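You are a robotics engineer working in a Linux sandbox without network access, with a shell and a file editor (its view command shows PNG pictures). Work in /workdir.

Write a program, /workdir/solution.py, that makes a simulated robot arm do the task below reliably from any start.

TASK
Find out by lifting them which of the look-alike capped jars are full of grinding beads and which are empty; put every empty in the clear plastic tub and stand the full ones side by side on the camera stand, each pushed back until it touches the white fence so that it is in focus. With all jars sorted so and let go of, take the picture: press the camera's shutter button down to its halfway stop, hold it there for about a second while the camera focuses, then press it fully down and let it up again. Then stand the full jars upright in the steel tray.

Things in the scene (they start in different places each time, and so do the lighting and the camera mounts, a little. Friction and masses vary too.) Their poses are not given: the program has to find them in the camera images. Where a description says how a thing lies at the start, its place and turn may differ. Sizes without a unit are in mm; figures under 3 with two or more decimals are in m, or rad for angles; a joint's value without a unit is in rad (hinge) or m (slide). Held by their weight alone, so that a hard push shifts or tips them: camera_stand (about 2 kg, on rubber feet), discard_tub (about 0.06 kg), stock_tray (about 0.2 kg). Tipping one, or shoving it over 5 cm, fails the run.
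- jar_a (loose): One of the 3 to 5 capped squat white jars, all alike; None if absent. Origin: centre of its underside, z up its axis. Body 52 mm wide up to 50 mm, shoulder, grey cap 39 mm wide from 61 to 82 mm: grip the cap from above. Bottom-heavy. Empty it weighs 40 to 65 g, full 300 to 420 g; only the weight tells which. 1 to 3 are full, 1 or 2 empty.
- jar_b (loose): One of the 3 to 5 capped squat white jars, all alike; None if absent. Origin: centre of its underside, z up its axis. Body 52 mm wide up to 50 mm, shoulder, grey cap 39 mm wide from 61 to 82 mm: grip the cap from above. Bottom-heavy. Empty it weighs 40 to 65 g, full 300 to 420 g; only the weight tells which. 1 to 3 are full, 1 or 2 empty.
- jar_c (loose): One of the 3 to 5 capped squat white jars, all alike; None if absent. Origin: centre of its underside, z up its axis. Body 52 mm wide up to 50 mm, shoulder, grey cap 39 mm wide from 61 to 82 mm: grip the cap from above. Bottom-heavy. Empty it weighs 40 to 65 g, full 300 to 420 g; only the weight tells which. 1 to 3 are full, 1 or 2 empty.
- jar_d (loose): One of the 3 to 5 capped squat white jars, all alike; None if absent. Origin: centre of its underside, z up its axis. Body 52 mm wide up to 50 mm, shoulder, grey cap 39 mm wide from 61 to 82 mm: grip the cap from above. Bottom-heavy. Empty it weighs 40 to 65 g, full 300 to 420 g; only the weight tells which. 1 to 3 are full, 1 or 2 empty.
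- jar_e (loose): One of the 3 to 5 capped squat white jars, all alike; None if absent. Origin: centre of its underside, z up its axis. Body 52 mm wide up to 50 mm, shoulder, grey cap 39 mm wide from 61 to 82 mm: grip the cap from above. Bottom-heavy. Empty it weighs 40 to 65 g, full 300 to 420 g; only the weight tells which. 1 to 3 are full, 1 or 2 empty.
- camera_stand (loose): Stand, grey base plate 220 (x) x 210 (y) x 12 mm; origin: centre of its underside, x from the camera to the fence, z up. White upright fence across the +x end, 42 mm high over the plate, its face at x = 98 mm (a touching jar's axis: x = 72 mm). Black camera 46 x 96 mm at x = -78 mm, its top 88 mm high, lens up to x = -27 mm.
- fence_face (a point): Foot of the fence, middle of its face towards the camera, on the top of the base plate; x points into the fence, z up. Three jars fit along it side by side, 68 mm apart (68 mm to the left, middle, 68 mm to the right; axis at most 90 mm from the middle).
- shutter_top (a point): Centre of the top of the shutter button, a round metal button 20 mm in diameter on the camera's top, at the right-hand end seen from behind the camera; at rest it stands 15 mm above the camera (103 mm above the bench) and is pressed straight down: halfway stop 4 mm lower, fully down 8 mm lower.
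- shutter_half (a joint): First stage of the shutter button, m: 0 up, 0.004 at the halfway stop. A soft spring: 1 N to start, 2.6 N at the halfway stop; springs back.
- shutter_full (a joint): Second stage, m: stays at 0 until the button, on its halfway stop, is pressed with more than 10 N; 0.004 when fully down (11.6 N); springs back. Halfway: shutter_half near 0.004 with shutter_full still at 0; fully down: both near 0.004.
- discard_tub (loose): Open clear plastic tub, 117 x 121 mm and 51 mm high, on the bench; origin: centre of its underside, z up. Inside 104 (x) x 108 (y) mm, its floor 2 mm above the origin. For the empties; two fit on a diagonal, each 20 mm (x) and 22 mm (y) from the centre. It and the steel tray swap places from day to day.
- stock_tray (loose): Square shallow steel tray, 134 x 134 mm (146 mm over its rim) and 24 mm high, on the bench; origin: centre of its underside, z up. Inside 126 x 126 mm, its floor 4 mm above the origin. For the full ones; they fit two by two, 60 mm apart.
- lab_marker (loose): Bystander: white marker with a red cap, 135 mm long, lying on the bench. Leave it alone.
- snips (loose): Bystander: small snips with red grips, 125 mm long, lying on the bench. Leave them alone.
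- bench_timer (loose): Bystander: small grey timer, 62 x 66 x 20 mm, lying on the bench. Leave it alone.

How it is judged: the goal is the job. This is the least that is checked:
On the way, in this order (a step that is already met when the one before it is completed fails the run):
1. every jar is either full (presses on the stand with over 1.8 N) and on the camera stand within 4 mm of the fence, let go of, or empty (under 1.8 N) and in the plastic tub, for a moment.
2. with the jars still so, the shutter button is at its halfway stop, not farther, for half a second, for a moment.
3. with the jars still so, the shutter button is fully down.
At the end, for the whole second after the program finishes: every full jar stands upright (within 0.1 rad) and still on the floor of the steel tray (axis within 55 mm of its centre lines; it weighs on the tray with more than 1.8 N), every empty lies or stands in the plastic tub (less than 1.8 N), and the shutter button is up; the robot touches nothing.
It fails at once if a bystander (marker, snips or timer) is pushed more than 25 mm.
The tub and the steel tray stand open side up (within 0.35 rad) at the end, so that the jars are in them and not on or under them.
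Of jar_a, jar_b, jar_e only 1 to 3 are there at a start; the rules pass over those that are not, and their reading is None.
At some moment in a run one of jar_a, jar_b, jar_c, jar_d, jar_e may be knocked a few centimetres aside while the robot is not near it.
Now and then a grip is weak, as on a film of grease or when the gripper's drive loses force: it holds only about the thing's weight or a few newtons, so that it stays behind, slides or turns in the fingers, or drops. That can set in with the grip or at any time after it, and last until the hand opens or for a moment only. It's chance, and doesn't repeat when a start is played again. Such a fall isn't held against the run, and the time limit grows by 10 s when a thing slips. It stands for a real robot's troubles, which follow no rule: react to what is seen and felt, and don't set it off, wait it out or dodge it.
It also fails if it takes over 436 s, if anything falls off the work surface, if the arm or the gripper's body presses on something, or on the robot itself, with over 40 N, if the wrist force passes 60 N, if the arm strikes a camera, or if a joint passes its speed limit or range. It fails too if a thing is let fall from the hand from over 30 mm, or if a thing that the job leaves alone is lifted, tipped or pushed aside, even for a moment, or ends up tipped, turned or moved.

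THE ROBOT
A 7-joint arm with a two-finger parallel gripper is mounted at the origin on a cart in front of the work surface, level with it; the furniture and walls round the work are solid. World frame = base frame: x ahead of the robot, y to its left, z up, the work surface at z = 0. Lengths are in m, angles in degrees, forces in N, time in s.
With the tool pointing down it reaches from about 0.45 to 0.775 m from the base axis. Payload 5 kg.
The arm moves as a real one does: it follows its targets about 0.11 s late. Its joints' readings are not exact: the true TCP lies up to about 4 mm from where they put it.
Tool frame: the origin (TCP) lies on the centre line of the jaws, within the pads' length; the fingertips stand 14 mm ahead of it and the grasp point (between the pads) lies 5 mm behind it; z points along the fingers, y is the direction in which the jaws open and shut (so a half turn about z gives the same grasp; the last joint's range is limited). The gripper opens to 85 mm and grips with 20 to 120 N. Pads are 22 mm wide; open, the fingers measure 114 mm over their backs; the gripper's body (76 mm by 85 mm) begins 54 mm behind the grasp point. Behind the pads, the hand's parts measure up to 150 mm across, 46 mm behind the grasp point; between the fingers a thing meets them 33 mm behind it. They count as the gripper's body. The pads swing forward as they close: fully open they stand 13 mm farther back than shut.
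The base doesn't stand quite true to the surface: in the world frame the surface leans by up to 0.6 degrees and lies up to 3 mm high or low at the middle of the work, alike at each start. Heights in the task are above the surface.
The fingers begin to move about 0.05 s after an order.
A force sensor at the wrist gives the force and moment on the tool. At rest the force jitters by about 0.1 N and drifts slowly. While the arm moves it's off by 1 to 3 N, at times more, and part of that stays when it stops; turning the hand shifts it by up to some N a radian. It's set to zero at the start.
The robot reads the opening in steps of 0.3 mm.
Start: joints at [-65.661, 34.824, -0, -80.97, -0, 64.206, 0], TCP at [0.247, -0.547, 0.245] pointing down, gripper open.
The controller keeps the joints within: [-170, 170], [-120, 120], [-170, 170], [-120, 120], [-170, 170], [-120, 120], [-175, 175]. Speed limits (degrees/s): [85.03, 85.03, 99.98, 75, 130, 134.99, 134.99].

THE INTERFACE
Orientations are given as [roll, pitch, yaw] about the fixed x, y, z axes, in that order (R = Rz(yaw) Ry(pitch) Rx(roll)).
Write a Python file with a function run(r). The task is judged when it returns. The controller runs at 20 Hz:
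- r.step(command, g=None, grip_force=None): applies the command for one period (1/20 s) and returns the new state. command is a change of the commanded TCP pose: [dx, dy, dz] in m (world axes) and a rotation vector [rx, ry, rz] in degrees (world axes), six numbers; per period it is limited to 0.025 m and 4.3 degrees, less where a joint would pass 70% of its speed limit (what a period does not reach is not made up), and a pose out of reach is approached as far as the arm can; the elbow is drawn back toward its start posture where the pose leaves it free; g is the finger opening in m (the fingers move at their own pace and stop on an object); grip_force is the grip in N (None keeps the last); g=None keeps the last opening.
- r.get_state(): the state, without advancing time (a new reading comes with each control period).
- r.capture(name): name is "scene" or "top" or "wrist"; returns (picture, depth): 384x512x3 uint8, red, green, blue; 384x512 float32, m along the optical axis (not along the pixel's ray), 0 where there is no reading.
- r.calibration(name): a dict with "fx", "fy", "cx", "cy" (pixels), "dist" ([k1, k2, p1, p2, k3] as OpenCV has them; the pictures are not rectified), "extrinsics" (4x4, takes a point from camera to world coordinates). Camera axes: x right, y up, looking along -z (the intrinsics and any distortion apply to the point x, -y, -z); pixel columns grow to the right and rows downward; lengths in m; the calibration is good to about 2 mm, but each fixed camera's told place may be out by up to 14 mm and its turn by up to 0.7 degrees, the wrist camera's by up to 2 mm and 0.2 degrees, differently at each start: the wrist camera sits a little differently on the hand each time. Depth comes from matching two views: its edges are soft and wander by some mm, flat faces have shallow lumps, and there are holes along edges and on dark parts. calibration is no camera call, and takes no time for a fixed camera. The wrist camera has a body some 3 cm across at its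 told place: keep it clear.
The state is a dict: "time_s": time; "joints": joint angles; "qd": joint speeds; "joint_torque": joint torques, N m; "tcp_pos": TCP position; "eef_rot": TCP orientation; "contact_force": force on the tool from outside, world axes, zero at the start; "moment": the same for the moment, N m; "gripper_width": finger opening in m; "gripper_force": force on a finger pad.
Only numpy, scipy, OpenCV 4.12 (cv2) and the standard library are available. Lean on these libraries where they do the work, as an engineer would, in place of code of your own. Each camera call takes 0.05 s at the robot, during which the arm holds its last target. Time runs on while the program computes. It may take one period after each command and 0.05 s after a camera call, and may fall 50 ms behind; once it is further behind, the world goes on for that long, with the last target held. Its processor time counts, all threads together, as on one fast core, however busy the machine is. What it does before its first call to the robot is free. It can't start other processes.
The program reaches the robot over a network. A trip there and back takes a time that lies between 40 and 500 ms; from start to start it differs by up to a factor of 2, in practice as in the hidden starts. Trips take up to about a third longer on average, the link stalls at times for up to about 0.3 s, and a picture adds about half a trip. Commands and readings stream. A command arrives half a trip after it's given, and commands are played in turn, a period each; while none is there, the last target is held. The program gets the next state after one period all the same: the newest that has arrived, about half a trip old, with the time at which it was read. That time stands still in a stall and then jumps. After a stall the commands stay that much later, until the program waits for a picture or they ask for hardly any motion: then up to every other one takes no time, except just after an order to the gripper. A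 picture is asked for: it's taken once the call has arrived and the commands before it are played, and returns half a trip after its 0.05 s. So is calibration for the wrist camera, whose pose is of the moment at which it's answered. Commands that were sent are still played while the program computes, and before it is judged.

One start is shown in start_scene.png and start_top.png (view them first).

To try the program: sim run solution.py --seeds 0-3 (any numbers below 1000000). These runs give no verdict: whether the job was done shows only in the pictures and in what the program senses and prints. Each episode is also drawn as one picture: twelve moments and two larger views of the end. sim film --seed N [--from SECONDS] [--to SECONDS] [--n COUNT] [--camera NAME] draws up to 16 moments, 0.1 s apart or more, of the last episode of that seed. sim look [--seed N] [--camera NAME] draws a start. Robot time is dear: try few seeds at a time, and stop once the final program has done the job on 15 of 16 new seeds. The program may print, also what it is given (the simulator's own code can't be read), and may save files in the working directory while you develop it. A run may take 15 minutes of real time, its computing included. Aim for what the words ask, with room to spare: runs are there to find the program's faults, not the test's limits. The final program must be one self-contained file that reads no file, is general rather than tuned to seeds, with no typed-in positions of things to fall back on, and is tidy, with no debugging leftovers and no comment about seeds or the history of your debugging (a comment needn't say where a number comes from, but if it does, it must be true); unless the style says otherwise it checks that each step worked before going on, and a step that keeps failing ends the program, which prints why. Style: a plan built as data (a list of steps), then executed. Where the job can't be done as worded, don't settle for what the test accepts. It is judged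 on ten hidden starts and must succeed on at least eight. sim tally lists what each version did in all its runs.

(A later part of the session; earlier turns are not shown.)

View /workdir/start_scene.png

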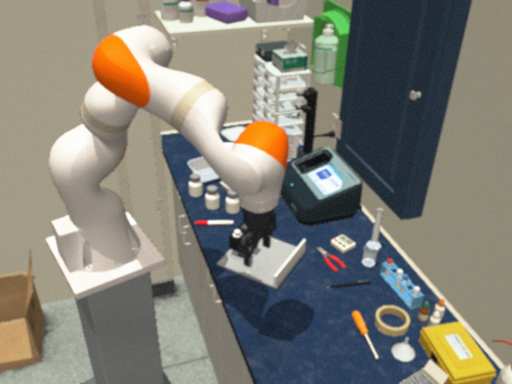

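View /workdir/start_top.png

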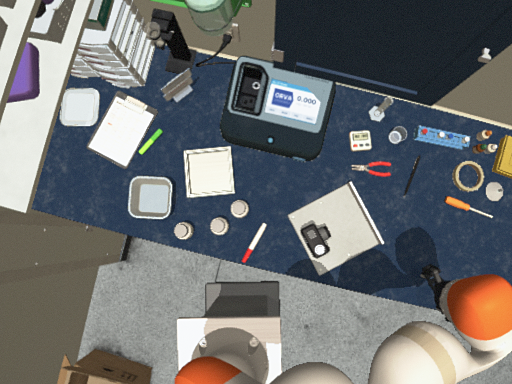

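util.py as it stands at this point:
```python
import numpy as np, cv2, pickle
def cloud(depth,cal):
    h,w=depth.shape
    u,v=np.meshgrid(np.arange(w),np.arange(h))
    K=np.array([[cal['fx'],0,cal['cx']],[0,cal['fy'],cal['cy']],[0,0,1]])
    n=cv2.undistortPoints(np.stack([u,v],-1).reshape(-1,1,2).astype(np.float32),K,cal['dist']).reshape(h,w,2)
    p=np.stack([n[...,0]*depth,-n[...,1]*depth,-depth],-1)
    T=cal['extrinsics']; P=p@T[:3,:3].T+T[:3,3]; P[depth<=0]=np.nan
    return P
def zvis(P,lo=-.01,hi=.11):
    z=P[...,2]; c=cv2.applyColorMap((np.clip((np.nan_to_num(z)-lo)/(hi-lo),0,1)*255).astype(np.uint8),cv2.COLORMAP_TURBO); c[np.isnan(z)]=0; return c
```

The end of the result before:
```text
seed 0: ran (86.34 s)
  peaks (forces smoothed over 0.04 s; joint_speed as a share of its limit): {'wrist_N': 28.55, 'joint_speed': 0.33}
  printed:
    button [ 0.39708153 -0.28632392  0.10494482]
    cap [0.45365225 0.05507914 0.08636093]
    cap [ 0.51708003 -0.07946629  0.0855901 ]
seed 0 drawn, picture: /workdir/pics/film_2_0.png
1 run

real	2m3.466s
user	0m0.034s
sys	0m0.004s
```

```bash
cd /workdir; python3 -c "
from util import *
from scipy.spatial.transform import Rotation as R
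np.set_printoptions(precision=4,suppress=True,linewidth=200)
log,caps=pickle.load(open('d/p1.pkl','rb'))
t=[]
for n,((im,de),cal,s) in caps.items():
    P=cloud(de,cal); x=np.hstack([im[...,::-1],zvis(P)]); cv2.putText(x,n,(5,20),0,.7,(0,0,255),2); t.append(x)
    Rt=R.from_euler('xyz',s['eef_rot'],degrees=True).as_matrix();T=cal['extrinsics']
    Q=P.reshape(-1,3);Q=Q[np.abs(Q[:,2]-.002)<.006]
    for _ in range(3):
        A=np.c_[Q[:,:2]-[.5,0],np.ones(len(Q))];c=np.linalg.lstsq(A,Q[:,2])[0];e=Q[:,2]-A@c;Q=Q[abs(e)<2*e.std()]
    print(n,Rt.T@(T[:3,3]-s['tcp_pos']),c,e.std().round(4),s['gripper_width'],s['gripper_force'])
print(len(t))
cv2.imwrite('m.png',np.vstack([np.hstack(t[i:i+2]) for i in range(0,10,2)]))
for i,(tag,p,y,s) in enumerate(log):
    last=i+1==len(log) or log[i+1][0]!=tag or (tag[:5] in('press','touch') and log[i+1][1][2]!=p[2])
    if last: print(tag,round(s['time_s'],2),p,(s['tcp_pos']-p)*1000,s['contact_force'].round(2),s['moment'].round(3),s['joint_torque'][[1,3]].round(2),round(s['gripper_width'],4),round(s['gripper_force'],1))
"; python3 -c "import matplotlib"
```

View /workdir/m.png

```text
stand [ 0.0767 -0.0145 -0.128 ] [0.0007 0.0068 0.0041] 0.0007 0.08552599999999999 0.0
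button [ 0.0766 -0.0145 -0.128 ] [0.0008 0.0068 0.0042] 0.0006 0.08552599999999999 0.0
overbutton [ 0.0766 -0.0145 -0.128 ] [0.0006 0.0068 0.0042] 0.0006 0.0 0.0
wide [ 0.0766 -0.0145 -0.128 ] [0.0023 0.0075 0.0041] 0.0008 0.084952 0.0
tub [ 0.0767 -0.0145 -0.128 ] [0.0015 0.0073 0.0045] 0.0007 0.084952 0.0
tray [ 0.0767 -0.0146 -0.128 ] [0.0024 0.0059 0.0049] 0.0006 0.084952 0.0
jar0 [ 0.0766 -0.0145 -0.128 ] [0.0034 0.008  0.0045] 0.0007 0.084952 0.0
open0 [ 0.0766 -0.0145 -0.128 ] [0.0025 0.0075 0.0046] 0.0006 0.064862 0.0
closed0 [ 0.0766 -0.0145 -0.128 ] [0.0026 0.0075 0.0046] 0.0006 0.037309999999999996 48.731675148010254
up0 [ 0.0766 -0.0146 -0.128 ] [0.0028 0.0076 0.0046] 0.0006 0.037309999999999996 50.40603160858154
jar1 [ 0.0766 -0.0146 -0.128 ] [0.0028 0.0092 0.0047] 0.0007 0.064862 0.0
open1 [ 0.0767 -0.0145 -0.128 ] [0.0045 0.011  0.005 ] 0.0007 0.064862 0.0
closed1 [ 0.0766 -0.0145 -0.128 ] [0.0052 0.011  0.0049] 0.0008 0.037309999999999996 48.98398697376251
up1 [ 0.0766 -0.0146 -0.128 ] [0.0053 0.011  0.0049] 0.0008 0.037309999999999996 50.03626763820648
14
mv 8.1 [ 0.3971 -0.2863  0.1239] [-0.0071  0.0295 -0.0171] [-1.18  0.1   0.05] [0.002 0.043 0.009] [-50.08  17.45] 0.0 0.0
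press 8.61 [ 0.3971 -0.2863  0.1239] [-0.0349  0.0084 -0.0204] [-1.3  -0.08  0.04] [-0.007  0.048  0.011] [-50.11  17.41] 0.0 0.0
press 9.12 [ 0.3971 -0.2863  0.1235] [-0.0466  0.0292  0.1818] [-1.25 -0.04  0.01] [0.    0.039 0.012] [-50.51  17.5 ] 0.0 0.0
press 9.62 [ 0.3971 -0.2863  0.1231] [-0.0353  0.0254  0.1875] [-1.13 -0.08  0.09] [-0.004  0.039  0.009] [-50.39  17.41] 0.0 0.0
press 10.08 [ 0.3971 -0.2863  0.1227] [-0.0208  0.0842  0.3254] [-1.25  0.01  0.2 ] [-0.002  0.045  0.006] [-48.99  17.18] 0.0 0.0
press 10.61 [ 0.3971 -0.2863  0.1223] [-0.0327  0.0436  0.0846] [-1.31 -0.24 -0.12] [-0.006  0.038  0.006] [-50.67  17.47] 0.0 0.0
press 11.11 [ 0.3971 -0.2863  0.1219] [-0.003   0.0461  0.1381] [-1.38 -0.18 -0.15] [-0.007  0.043  0.004] [-50.72  17.41] 0.0 0.0
press 11.6 [ 0.3971 -0.2863  0.1215] [ 0.0156 -0.0095  0.1313] [-1.44 -0.09 -0.03] [-0.003  0.047  0.009] [-50.73  17.39] 0.0 0.0
press 12.1 [ 0.3971 -0.2863  0.1211] [-0.0189  0.0172  0.347 ] [-1.36 -0.15  0.12] [-0.004  0.046  0.011] [-49.03  17.14] 0.0 0.0
press 12.59 [ 0.3971 -0.2863  0.1207] [-0.0217  0.0168  0.0906] [-1.46  0.08 -0.04] [0.006 0.041 0.009] [-50.72  17.34] 0.0 0.0
press 13.12 [ 0.3971 -0.2863  0.1203] [-0.0388  0.0142  0.0421] [-1.34 -0.04  0.07] [-0.002  0.042  0.011] [-50.64  17.29] 0.0 0.0
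press 13.61 [ 0.3971 -0.2863  0.1199] [-0.0267  0.0465  0.0788] [-1.32  0.03 -0.  ] [-0.003  0.048  0.012] [-50.73  17.32] 0.0 0.0
press 14.11 [ 0.3971 -0.2863  0.1195] [-0.0179  0.0041  0.1512] [-1.33  0.03  0.86] [0.019 0.038 0.009] [-50.68  17.25] 0.0 0.4
press 14.6 [ 0.3971 -0.2863  0.1191] [-0.0338  0.0013  0.1381] [-1.45  0.19  1.11] [0.026 0.062 0.013] [-50.38  17.11] 0.0 0.5
press 15.08 [ 0.3971 -0.2863  0.1187] [-0.0071 -0.0018  0.3451] [-1.68  0.33  1.34] [0.053 0.09  0.003] [-48.73  16.89] 0.0 0.6
press 15.62 [ 0.3971 -0.2863  0.1183] [-0.0324 -0.0004  0.1213] [-1.29  0.15  1.34] [0.037 0.07  0.006] [-50.2   17.03] 0.0 0.7
press 16.08 [ 0.3971 -0.2863  0.1179] [0.0056 0.0012 0.1866] [-1.36  0.01  1.4 ] [0.055 0.075 0.006] [-50.22  17.01] 0.0 0.8
press 16.57 [ 0.3971 -0.2863  0.1175] [0.0107 0.0378 0.2988] [-1.6   0.33  1.74] [0.068 0.112 0.004] [-49.3   16.88] 0.0 0.8
press 17.11 [ 0.3971 -0.2863  0.1171] [-0.0166  0.0303  0.0582] [-1.63  0.29  2.12] [0.057 0.096 0.007] [-49.97  16.89] 0.0 0.9
press 17.6 [ 0.3971 -0.2863  0.1167] [0.0169 0.0353 0.3094] [-1.83  0.22  1.87] [0.064 0.145 0.009] [-49.24  16.83] 0.0 1.0
press 18.07 [ 0.3971 -0.2863  0.1163] [0.006  0.028  0.3053] [-1.93  0.45  2.28] [0.069 0.147 0.007] [-49.17  16.8 ] 0.0 1.1
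press 18.57 [ 0.3971 -0.2863  0.1159] [-0.0209 -0.0202  0.3241] [-1.99  0.4   2.41] [0.083 0.155 0.006] [-49.11  16.72] 0.0 1.1
press 19.08 [ 0.3971 -0.2863  0.1155] [-0.0048 -0.0232  0.3399] [-2.09  0.36  2.44] [0.092 0.169 0.016] [-48.61  16.67] 0.0 1.2
press 19.61 [ 0.3971 -0.2863  0.1151] [ 0.0444 -0.0027  0.2344] [-3.08  1.38  9.58] [0.298 0.434 0.012] [-46.61  15.87] 0.0 4.9
press 20.12 [ 0.3971 -0.2863  0.1147] [ 0.0277 -0.0088  0.3303] [-3.19  1.31  9.89] [0.31  0.448 0.009] [-46.81  15.98] 0.0 4.9
press 20.57 [ 0.3971 -0.2863  0.1143] [ 0.0445 -0.0036  0.4068] [-3.21  1.4   9.97] [0.326 0.46  0.009] [-46.57  15.92] 0.0 5.0
press 21.12 [ 0.3971 -0.2863  0.1139] [ 0.0539 -0.0463  0.294 ] [-3.13  1.54 10.04] [0.324 0.45  0.012] [-46.59  15.81] 0.0 5.1
press 21.57 [ 0.3971 -0.2863  0.1135] [-0.0487 -0.0039  0.3415] [-3.11  1.67 10.18] [0.333 0.467 0.015] [-46.59  15.9 ] 0.0 5.2
press 22.07 [ 0.3971 -0.2863  0.1131] [0.0304 0.0051 0.5079] [-3.17  1.52 10.74] [0.367 0.493 0.013] [-45.32  15.68] 0.0 5.2
press 22.62 [ 0.3971 -0.2863  0.1127] [ 0.0083 -0.0069  0.5644] [-3.43  1.55 10.86] [0.361 0.494 0.006] [-44.95  15.61] 0.0 5.3
press 23.07 [ 0.3971 -0.2863  0.1123] [-0.0253 -0.0152  0.4675] [-3.57  1.56 10.95] [0.369 0.491 0.007] [-45.71  15.7 ] 0.0 5.4
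press 23.58 [ 0.3971 -0.2863  0.1119] [0.0266 0.0064 0.5911] [-3.23  1.68 10.94] [0.374 0.497 0.007] [-45.    15.63] 0.0 5.4
press 24.06 [ 0.3971 -0.2863  0.1115] [ 0.0284 -0.0077  0.5324] [-3.53  1.67 11.09] [0.388 0.516 0.013] [-44.83  15.55] 0.0 5.5
press 24.57 [ 0.3971 -0.2863  0.1111] [0.0521 0.0036 0.5981] [-3.35  1.54 11.16] [0.381 0.491 0.012] [-45.85  15.6 ] 0.0 5.6
press 25.1 [ 0.3971 -0.2863  0.1107] [ 0.053  -0.0289  0.4153] [-4.88  2.45 19.18] [0.604 0.803 0.019] [-42.75  14.62] 0.0 9.6
mv 39.96 [0.4537 0.0551 0.12  ] [ 5.5556 -4.417  34.7985] [-2.77 -0.9   0.74] [-0.029  0.081  0.026] [-41.48  16.79] 0.0649 0.0
hover0 41.01 [0.4537 0.0551 0.12  ] [-0.0163  0.0286 -0.0284] [-2.7  -0.82  0.16] [-0.026  0.085  0.024] [-46.83  16.19] 0.0649 0.0
mv 42.1 [0.4537 0.0551 0.0794] [-0.0108  0.0076 14.5013] [-2.89 -0.9   0.01] [-0.031  0.081  0.015] [-49.23  15.  ] 0.0649 0.0
down0 44.34 [0.4537 0.0551 0.0794] [-0.019   0.0317 -0.0255] [-2.65 -0.96  0.18] [-0.029  0.089  0.024] [-49.12  14.1 ] 0.0649 0.0
close0 47.1 [0.4537 0.0551 0.0794] [0.0848 0.1357 0.1736] [-4.44  0.27 11.27] [0.056 0.504 0.017] [-44.6   12.93] 0.0373 48.7
lift0 47.78 [0.4537 0.0551 0.0914] [-0.1386  0.0084 -9.8175] [-2.47 -0.84 -4.1 ] [-0.03   0.082  0.019] [-52.3   15.27] 0.0373 50.4
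up0 50.32 [0.4537 0.0551 0.0914] [-0.1104 -0.0082 -0.0702] [-2.6  -0.95 -3.74] [-0.03  0.08  0.02] [-50.16  15.61] 0.0373 50.4
lift0 51.39 [0.4537 0.0551 0.1114] [ -0.1283   0.0581 -10.4882] [-2.47 -1.01 -3.71] [-0.027  0.079  0.018] [-49.5   16.08] 0.0373 50.4
up20 52.52 [0.4537 0.0551 0.1114] [-0.1276  0.0123 -0.0926] [-2.66 -1.08 -3.81] [-0.034  0.077  0.015] [-49.03  16.62] 0.0373 50.4
lower0 54.11 [0.4537 0.0551 0.0824] [-0.1303 -0.0033  6.5235] [-2.38 -1.32 -3.77] [-0.022  0.07   0.023] [-50.96  15.53] 0.0373 50.4
low0 55.13 [0.4537 0.0551 0.0824] [-0.1183 -0.0225 -0.0979] [-2.62 -0.99 -3.65] [-0.021  0.076  0.02 ] [-50.68  15.07] 0.0373 50.4
touch0 55.64 [0.4537 0.0551 0.0819] [-0.1364 -0.0165 -0.0177] [-2.64 -0.92 -3.75] [-0.027  0.074  0.019] [-51.42  15.19] 0.0373 50.4
touch0 56.12 [0.4537 0.0551 0.0814] [-0.1577  0.0302 -0.0419] [-2.66 -0.9  -3.87] [-0.024  0.078  0.02 ] [-51.3   15.09] 0.0373 50.4
touch0 56.64 [0.4537 0.0551 0.0809] [-0.1393 -0.0044  0.2945] [-2.37 -0.81 -3.54] [-0.027  0.075  0.023] [-49.66  14.88] 0.0373 50.4
touch0 57.14 [0.4537 0.0551 0.0804] [-0.1527  0.017   0.0836] [-2.66 -0.88 -3.76] [-0.029  0.075  0.02 ] [-51.55  15.04] 0.0373 50.4
touch0 57.63 [0.4537 0.0551 0.0799] [-0.1413  0.0104  0.0339] [-2.76 -0.93 -3.94] [-0.028  0.081  0.019] [-51.5   15.04] 0.0373 50.4
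touch0 58.12 [0.4537 0.0551 0.0794] [-0.0117  0.0429  0.2221] [-4.95  0.33 11.35] [0.049 0.609 0.005] [-45.17  13.05] 0.0373 51.9
open0 60.42 [0.4537 0.0551 0.16  ] [ -0.0035   0.0242 -25.9349] [-3.14 -0.96  0.47] [-0.029  0.087  0.023] [-44.2   16.78] 0.0649 0.0
mv 63.66 [ 0.5171 -0.0795  0.12  ] [ 3.3722  2.0593 33.2432] [-2.25 -0.84  0.31] [-0.027  0.085  0.019] [-49.34  18.46] 0.0649 0.0
hover1 64.67 [ 0.5171 -0.0795  0.12  ] [-0.0571  0.008  -0.0381] [-2.75 -0.99  0.21] [-0.034  0.091  0.021] [-54.02  18.09] 0.0649 0.0
mv 65.74 [ 0.5171 -0.0795  0.0786] [-0.064   0.0455 16.6245] [-2.64 -1.17  0.16] [-0.04  0.09  0.02] [-55.72  17.23] 0.0649 0.0
down1 68.11 [ 0.5171 -0.0795  0.0786] [-0.0463  0.0188 -0.0258] [-2.54 -0.97  0.23] [-0.031  0.089  0.017] [-55.89  16.49] 0.0649 0.0
close1 70.87 [ 0.5171 -0.0795  0.0786] [0.0624 0.0823 0.19  ] [-4.38 -0.03  9.69] [0.047 0.515 0.013] [-51.48  15.31] 0.0373 49.0
lift1 71.51 [ 0.5171 -0.0795  0.0906] [-0.0763  0.0234 -9.6173] [-2.52 -0.76 -0.45] [-0.036  0.083  0.022] [-57.1   16.86] 0.0373 50.0
up1 74.02 [ 0.5171 -0.0795  0.0906] [-0.0258 -0.0077 -0.0193] [-2.52 -1.03 -0.48] [-0.031  0.081  0.02 ] [-55.61  17.07] 0.0373 50.0
lift1 75.03 [ 0.5171 -0.0795  0.1106] [ -0.0667   0.0462 -11.4314] [-2.8  -1.13 -0.78] [-0.029  0.08   0.026] [-55.25  17.45] 0.0373 50.0
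up21 76.22 [ 0.5171 -0.0795  0.1106] [-0.0621  0.0254 -0.0312] [-2.66 -0.93 -0.44] [-0.035  0.083  0.025] [-54.7   17.93] 0.0373 50.0
lower1 77.81 [ 0.5171 -0.0795  0.0816] [-0.041   0.0833  5.9824] [-2.66 -1.08 -0.58] [-0.032  0.083  0.022] [-56.24  16.99] 0.0373 50.0
low1 78.78 [ 0.5171 -0.0795  0.0816] [-0.0129  0.0254  0.0123] [-2.62 -0.82 -0.4 ] [-0.025  0.084  0.022] [-56.06  16.71] 0.0373 50.0
touch1 79.32 [ 0.5171 -0.0795  0.0811] [-0.0035  0.0187  0.4823] [-2.78 -0.93 -0.38] [-0.031  0.091  0.025] [-56.01  16.72] 0.0373 50.0
touch1 79.78 [ 0.5171 -0.0795  0.0806] [-0.0445 -0.0359  0.4899] [-2.54 -0.91 -0.33] [-0.034  0.082  0.018] [-56.08  16.67] 0.0373 50.0
touch1 80.32 [ 0.5171 -0.0795  0.0801] [-0.029   0.0268  0.1272] [-2.77 -0.96 -0.31] [-0.034  0.089  0.025] [-56.85  16.77] 0.0373 50.0
touch1 80.74 [ 0.5171 -0.0795  0.0796] [-0.0117  0.012   0.4792] [-2.56 -1.01 -0.09] [-0.033  0.085  0.015] [-54.71  16.53] 0.0373 50.0
touch1 81.32 [ 0.5171 -0.0795  0.0791] [-0.0181  0.0663  0.3895] [-2.69 -0.85 -0.19] [-0.026  0.087  0.026] [-54.75  16.49] 0.0373 50.0
touch1 81.83 [ 0.5171 -0.0795  0.0786] [-0.0067  0.0663  0.2226] [-3.56  0.22  8.29] [0.102 0.326 0.007] [-52.57  15.09] 0.0373 50.9
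touch1 82.27 [ 0.5171 -0.0795  0.0781] [0.1476 0.1006 0.6389] [-6.99  1.15 22.53] [0.247 1.087 0.01 ] [-46.04  13.91] 0.0373 52.3
open1 84.54 [ 0.5171 -0.0795  0.16  ] [  0.006    0.0107 -35.8057] [-2.49 -1.14 -0.6 ] [-0.031  0.085  0.025] [-52.77  18.31] 0.0649 0.0
Traceback (most recent call last):
  File "<string>", line 1, in <module>
    import matplotlib
ModuleNotFoundError: No module named 'matplotlib'
```

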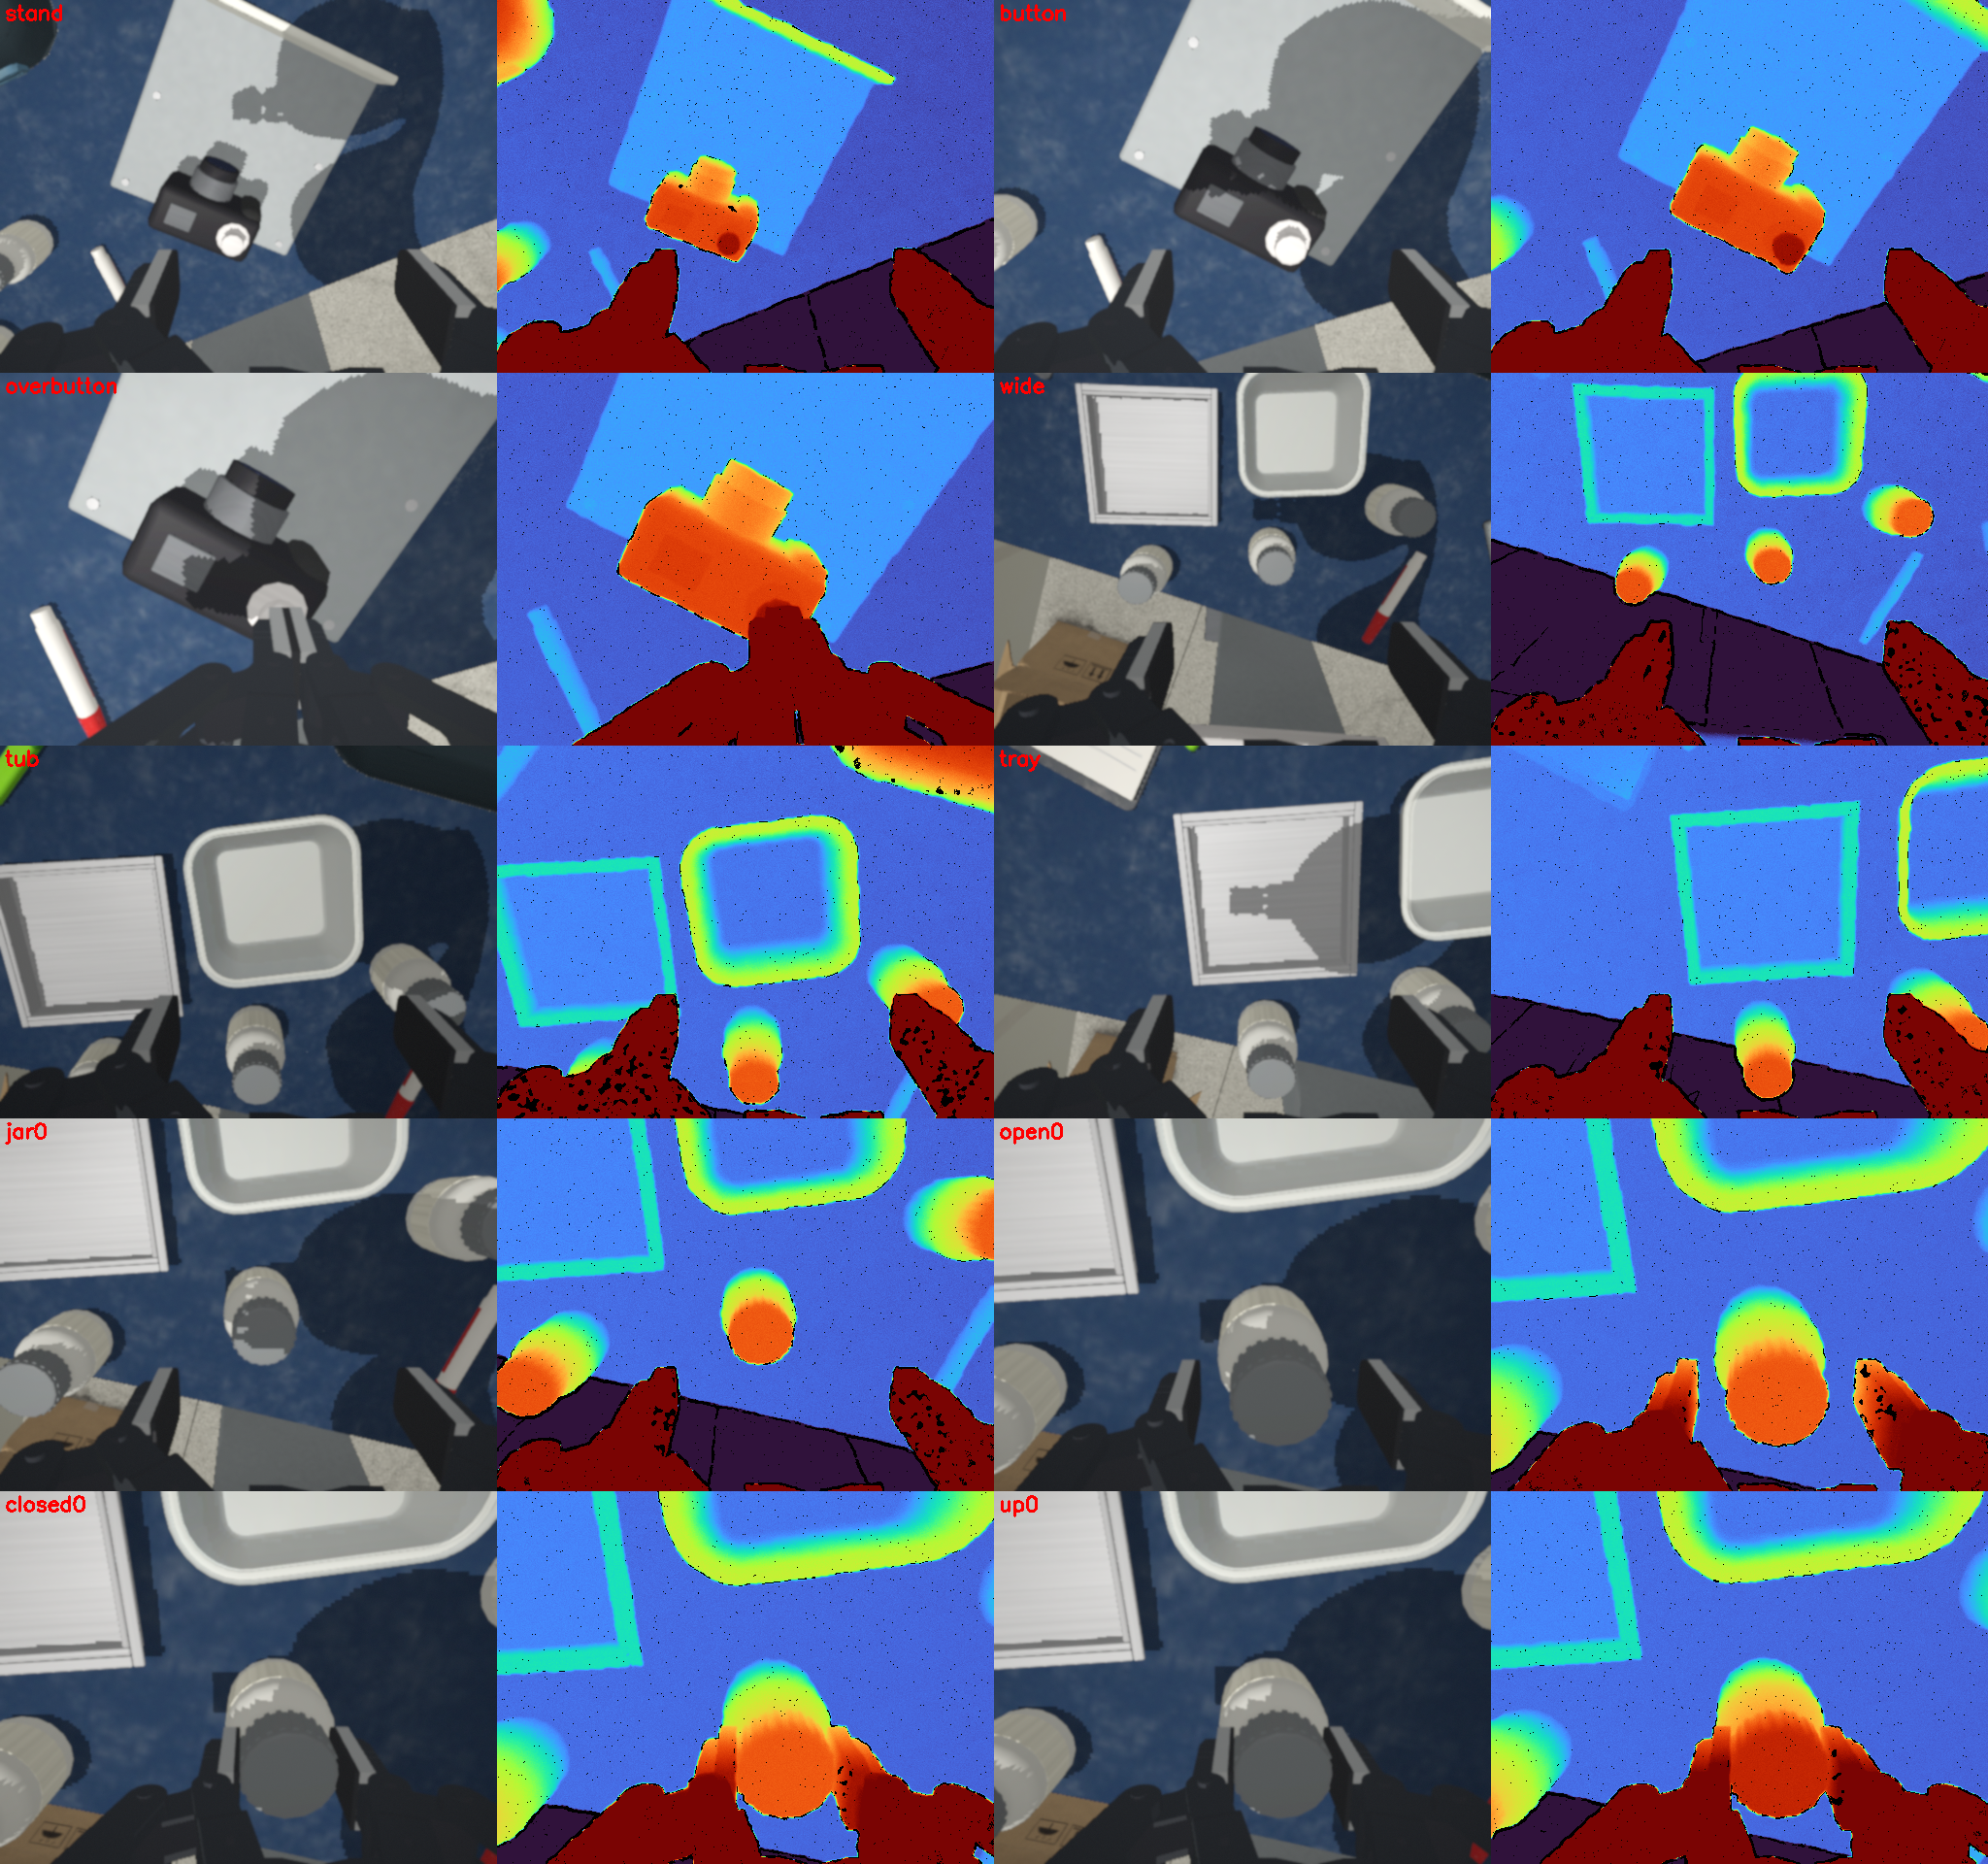

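```bash
cd /workdir; cat > an.py <<'E'
from util import *
np.set_printoptions(precision=2,suppress=True,linewidth=200)
log,caps=pickle.load(open('d/p1.pkl','rb'))
def H(n):
    (im,de),cal,s=caps[n]; P=cloud(de,cal).reshape(-1,3); c=im.reshape(-1,3).astype(float); ok=~np.isnan(P[:,0]); P=P[ok];c=c[ok]
    Q=P[(abs(P[:,2])<.012)&(c[:,2]>1.35*c[:,0])]
    for _ in range(3):
        A=np.c_[Q[:,:2],np.ones(len(Q))];k=np.linalg.lstsq(A,Q[:,2])[0];e=Q[:,2]-A@k;Q=Q[abs(e)<2.5*e.std()]
    P[:,2]-=P[:,:2]@k[:2]+k[2]; return P*1000
def sc(x,y,x0,y0,s=6,W=900,Hh=620):
    im=np.full((Hh,W,3),255,np.uint8)
    for g in range(-300,300,10):
        cv2.line(im,(int((g-x0)*s),0),(int((g-x0)*s),Hh),(220,220,220));cv2.line(im,(0,int(Hh-(g-y0)*s)),(W,int(Hh-(g-y0)*s)),(220,220,220))
        cv2.putText(im,str(g),(int((g-x0)*s),Hh-2),0,.35,(0,0,255));cv2.putText(im,str(g),(0,int(Hh-(g-y0)*s)),0,.35,(0,0,255))
    u=((x-x0)*s).astype(int);v=(Hh-(y-y0)*s).astype(int);m=(u>=0)&(u<W)&(v>=0)&(v<Hh);im[v[m],u[m]]=0;return im
out=[]
for n in('jar0','open0'):
    P=H(n);m=(np.hypot(P[:,0]-453.6,P[:,1]-55)<24)&(abs(P[:,2]-81.5)<3);(cx,cy),rr=cv2.minEnclosingCircle(P[m,:2].astype(np.float32));print(cx,cy,rr,P[m].mean(0))
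    c=P[m].mean(0);out.append(sc(np.hypot(P[:,0]-cx,P[:,1]-cy),P[:,2],-10,-5))
def local(P,m):
    (cx,cy),sz,a=cv2.minAreaRect(P[m,:2].astype(np.float32));print(cx,cy,sz,a);a=np.radians(a);d=P[:,:2]-[cx,cy]
    return d@[np.cos(a),np.sin(a)],d@[-np.sin(a),np.cos(a)]
for n,c,h in(('tub',(600,47),47),('tray',(556,212),20)):
    P=H(n);u,v=local(P,(abs(P[:,0]-c[0])<83)&(abs(P[:,1]-c[1])<83)&(P[:,2]>h)&(P[:,2]<h+8)&(np.hypot(P[:,0]-c[0],P[:,1]-c[1])<(80 if n=='tub' else 105)))
    m=abs(v)<25;m2=abs(u)<25;out.append(np.vstack([sc(u[m],P[m,2],-90,-3,5,900,310),sc(v[m2],P[m2,2],-90,-3,5,900,310)]))
    if n=='tub': m=(P[:,2]>h)&(P[:,2]<56); tb=sc(u[m],v[m],-90,-64,4.8)
P=H('stand');m=(P[:,2]>9)&(P[:,2]<15)&(np.hypot(P[:,0]-450,P[:,1]+350)<165)
F=P[(abs(P[:,2]-54)<3)&(P[:,1]<-380)&(P[:,0]>400)];vx,vy,x0,y0=cv2.fitLine(F[:,:2].astype(np.float32),cv2.DIST_HUBER,0,.01,.01).ravel()
ex=np.array([vy,-vx]);ex*=np.sign(-ex[1]);ey=np.array([-ex[1],ex[0]]);u=(P[:,:2]-[x0,y0])@ex+101;v=(P[:,:2]-[x0,y0])@ey
m=(abs(P[:,2]-12)<1.5)&(abs(u-30)<30)&(abs(v)<150);a,b=np.percentile(v[m],[.3,99.7]);v-=(a+b)/2;print(a,b,np.percentile(u[(abs(P[:,2]-12)<1.5)&(abs(v)<100)&(u>-130)],.1))
m=(P[:,2]>99)&(P[:,2]<107)&(np.hypot(u+78,v)<60);print('button',u[m].mean(),v[m].mean(),P[m,2].mean())
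m=abs(v)<70;out.append(np.vstack([sc(u[m],P[m,2],-120,-3,3.7,900,400),sc(u[m],P[m,2],20,25,7,900,220)]));out.append(tb)
cv2.imwrite('m.png',np.vstack([np.hstack(out[i:i+2]) for i in(0,2,4)]))
for tag,p,y,s in log[370:410]: print(round(s['time_s'],2),(p[2]*1000).round(2),(s['tcp_pos'][2]*1000).round(2),s['contact_force'][2].round(2))
for tag,p,y,s in log:
    if tag=='close0': print(round(s['time_s'],2),s['gripper_width'],round(s['gripper_force'],1),end=' | ')
E
python3 an.py
```

View /workdir/m.png

```text
452.4374084472656 54.91209030151367 19.4338321685791 [453.45  55.04  81.77]
451.9289855957031 54.62528610229492 20.270273208618164 [454.12  55.06  81.81]
588.0239868164062 39.64289093017578 (126.60922241210938, 132.2734832763672) 7.06565523147583
547.7439575195312 198.71142578125 (146.47372436523438, 147.1833038330078) 3.756726026535034
-79.81033200260505 124.74560720133108 -107.10713102222299
button -77.01251839087473 -26.588049762520804 102.73626724721937
21.52 113.54 114.09 10.53
21.57 113.54 113.89 10.18
21.62 113.14 113.8 10.34
21.63 113.14 113.78 10.29
21.68 113.14 113.71 10.31
21.73 113.14 113.72 10.34
21.88 113.14 113.72 10.24
21.89 113.14 113.71 10.31
21.94 113.14 113.73 10.4
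21.99 113.14 113.73 10.43
22.02 113.14 113.7 10.43
22.07 113.14 113.65 10.74
22.12 112.74 113.42 10.45
22.15 112.74 113.37 10.4
22.15 112.74 113.37 10.4
22.15 112.74 113.37 10.4
22.34 112.74 113.33 10.55
22.39 112.74 113.32 10.52
22.47 112.74 113.31 10.49
22.52 112.74 113.34 10.59
22.57 112.74 113.33 10.6
22.62 112.74 113.31 10.86
22.67 112.34 113.17 10.65
22.67 112.34 113.17 10.65
22.7 112.34 113.04 10.58
22.75 112.34 112.97 10.63
22.85 112.34 112.94 10.62
22.9 112.34 112.93 10.67
22.98 112.34 112.94 10.72
23.02 112.34 112.94 10.87
23.06 112.34 112.86 11.03
23.07 112.34 112.81 10.95
23.12 111.94 112.65 10.77
23.17 111.94 112.58 10.75
23.26 111.94 112.54 10.84
23.31 111.94 112.53 10.79
23.36 111.94 112.54 10.94
23.41 111.94 112.52 10.91
23.47 111.94 112.54 10.79
23.52 111.94 112.53 10.87
44.39 0.064862 0.0 | 44.45 0.064862 0.0 | 44.5 0.064862 0.0 | 44.55 0.064862 0.0 | 44.6 0.064862 0.0 | 44.65 0.064862 0.0 | 44.7 0.064862 0.0 | 44.75 0.064862 0.0 | 44.8 0.064862 0.0 | 44.84 0.06027 0.0 | 44.89 0.053094999999999996 0.0 | 44.95 0.044485 0.0 | 45.0 0.037597 49.3 | 45.05 0.037309999999999996 48.7 | 45.09 0.037309999999999996 48.7 | 45.14 0.037309999999999996 48.7 | 45.19 0.037309999999999996 48.7 | 45.25 0.037309999999999996 48.7 | 45.3 0.037309999999999996 48.7 | 45.35 0.037309999999999996 48.7 | 45.41 0.037309999999999996 48.7 | 45.46 0.037309999999999996 48.7 | 45.5 0.037309999999999996 48.7 | 45.55 0.037309999999999996 48.7 | 45.56 0.037309999999999996 48.7 | 45.56 0.037309999999999996 48.7 | 45.63 0.037309999999999996 48.7 | 45.68 0.037309999999999996 48.7 | 45.81 0.037309999999999996 48.7 | 45.86 0.037309999999999996 48.7 | 45.89 0.037309999999999996 48.7 | 45.94 0.037309999999999996 48.7 | 45.99 0.037309999999999996 48.7 | 46.0 0.037309999999999996 48.7 | 46.05 0.037309999999999996 48.7 | 46.1 0.037309999999999996 48.7 | 47.1 0.037309999999999996 48.7 |
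```

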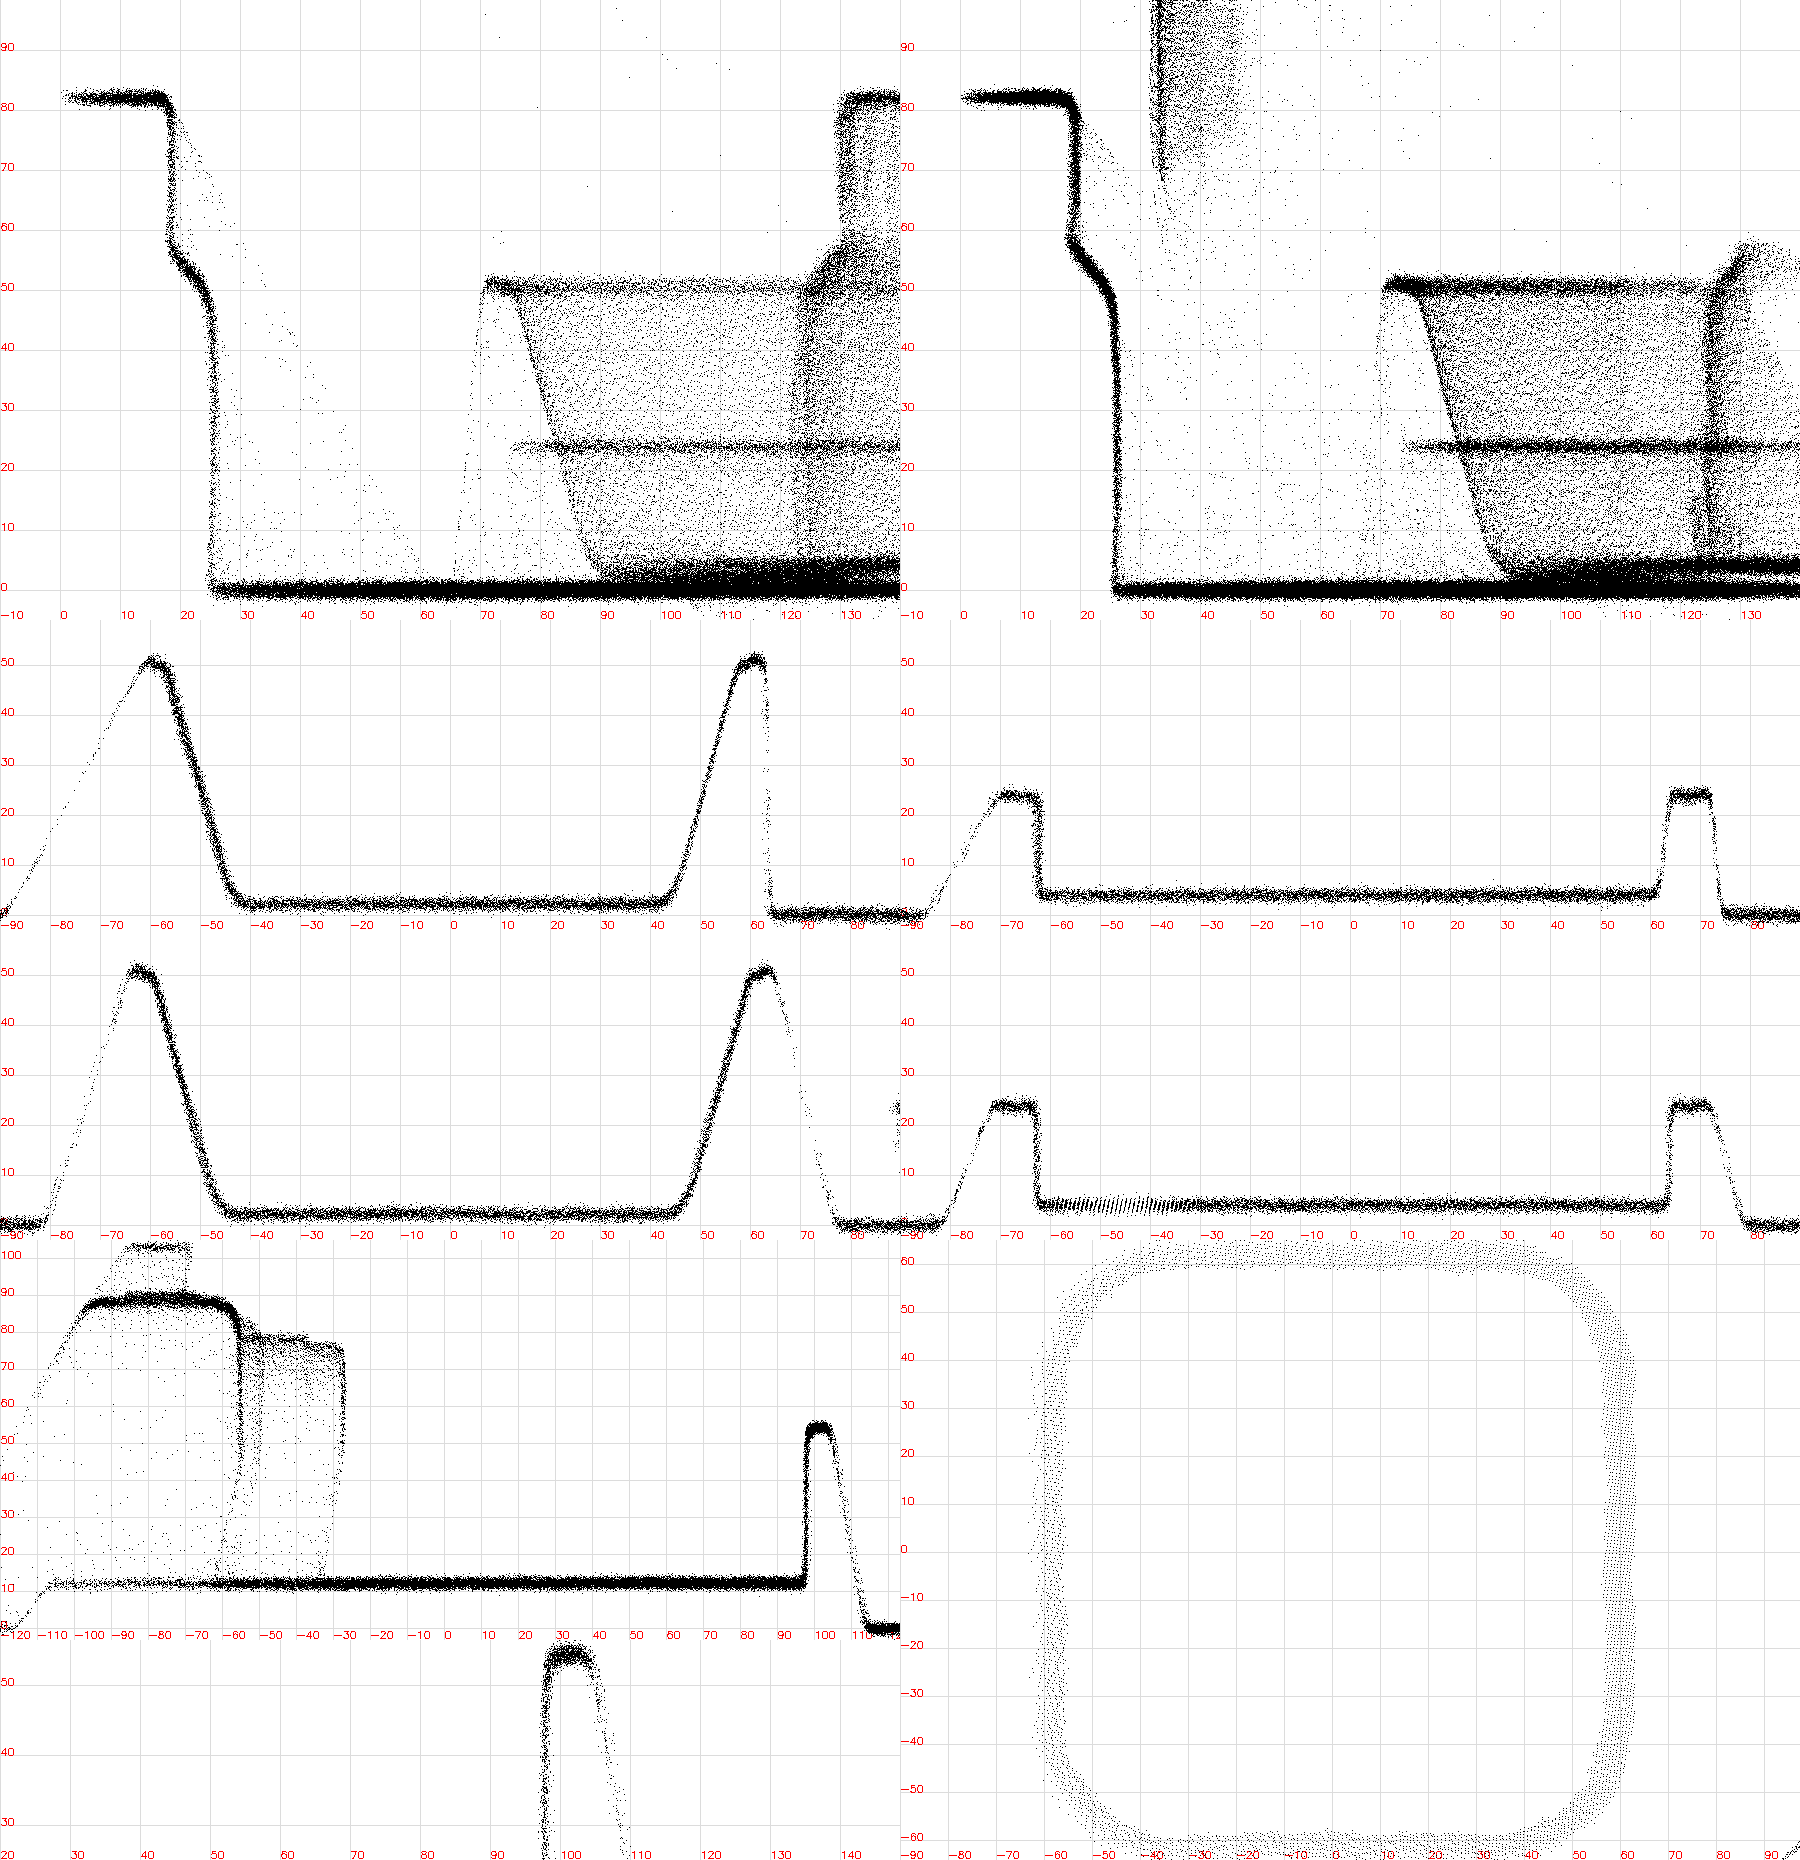

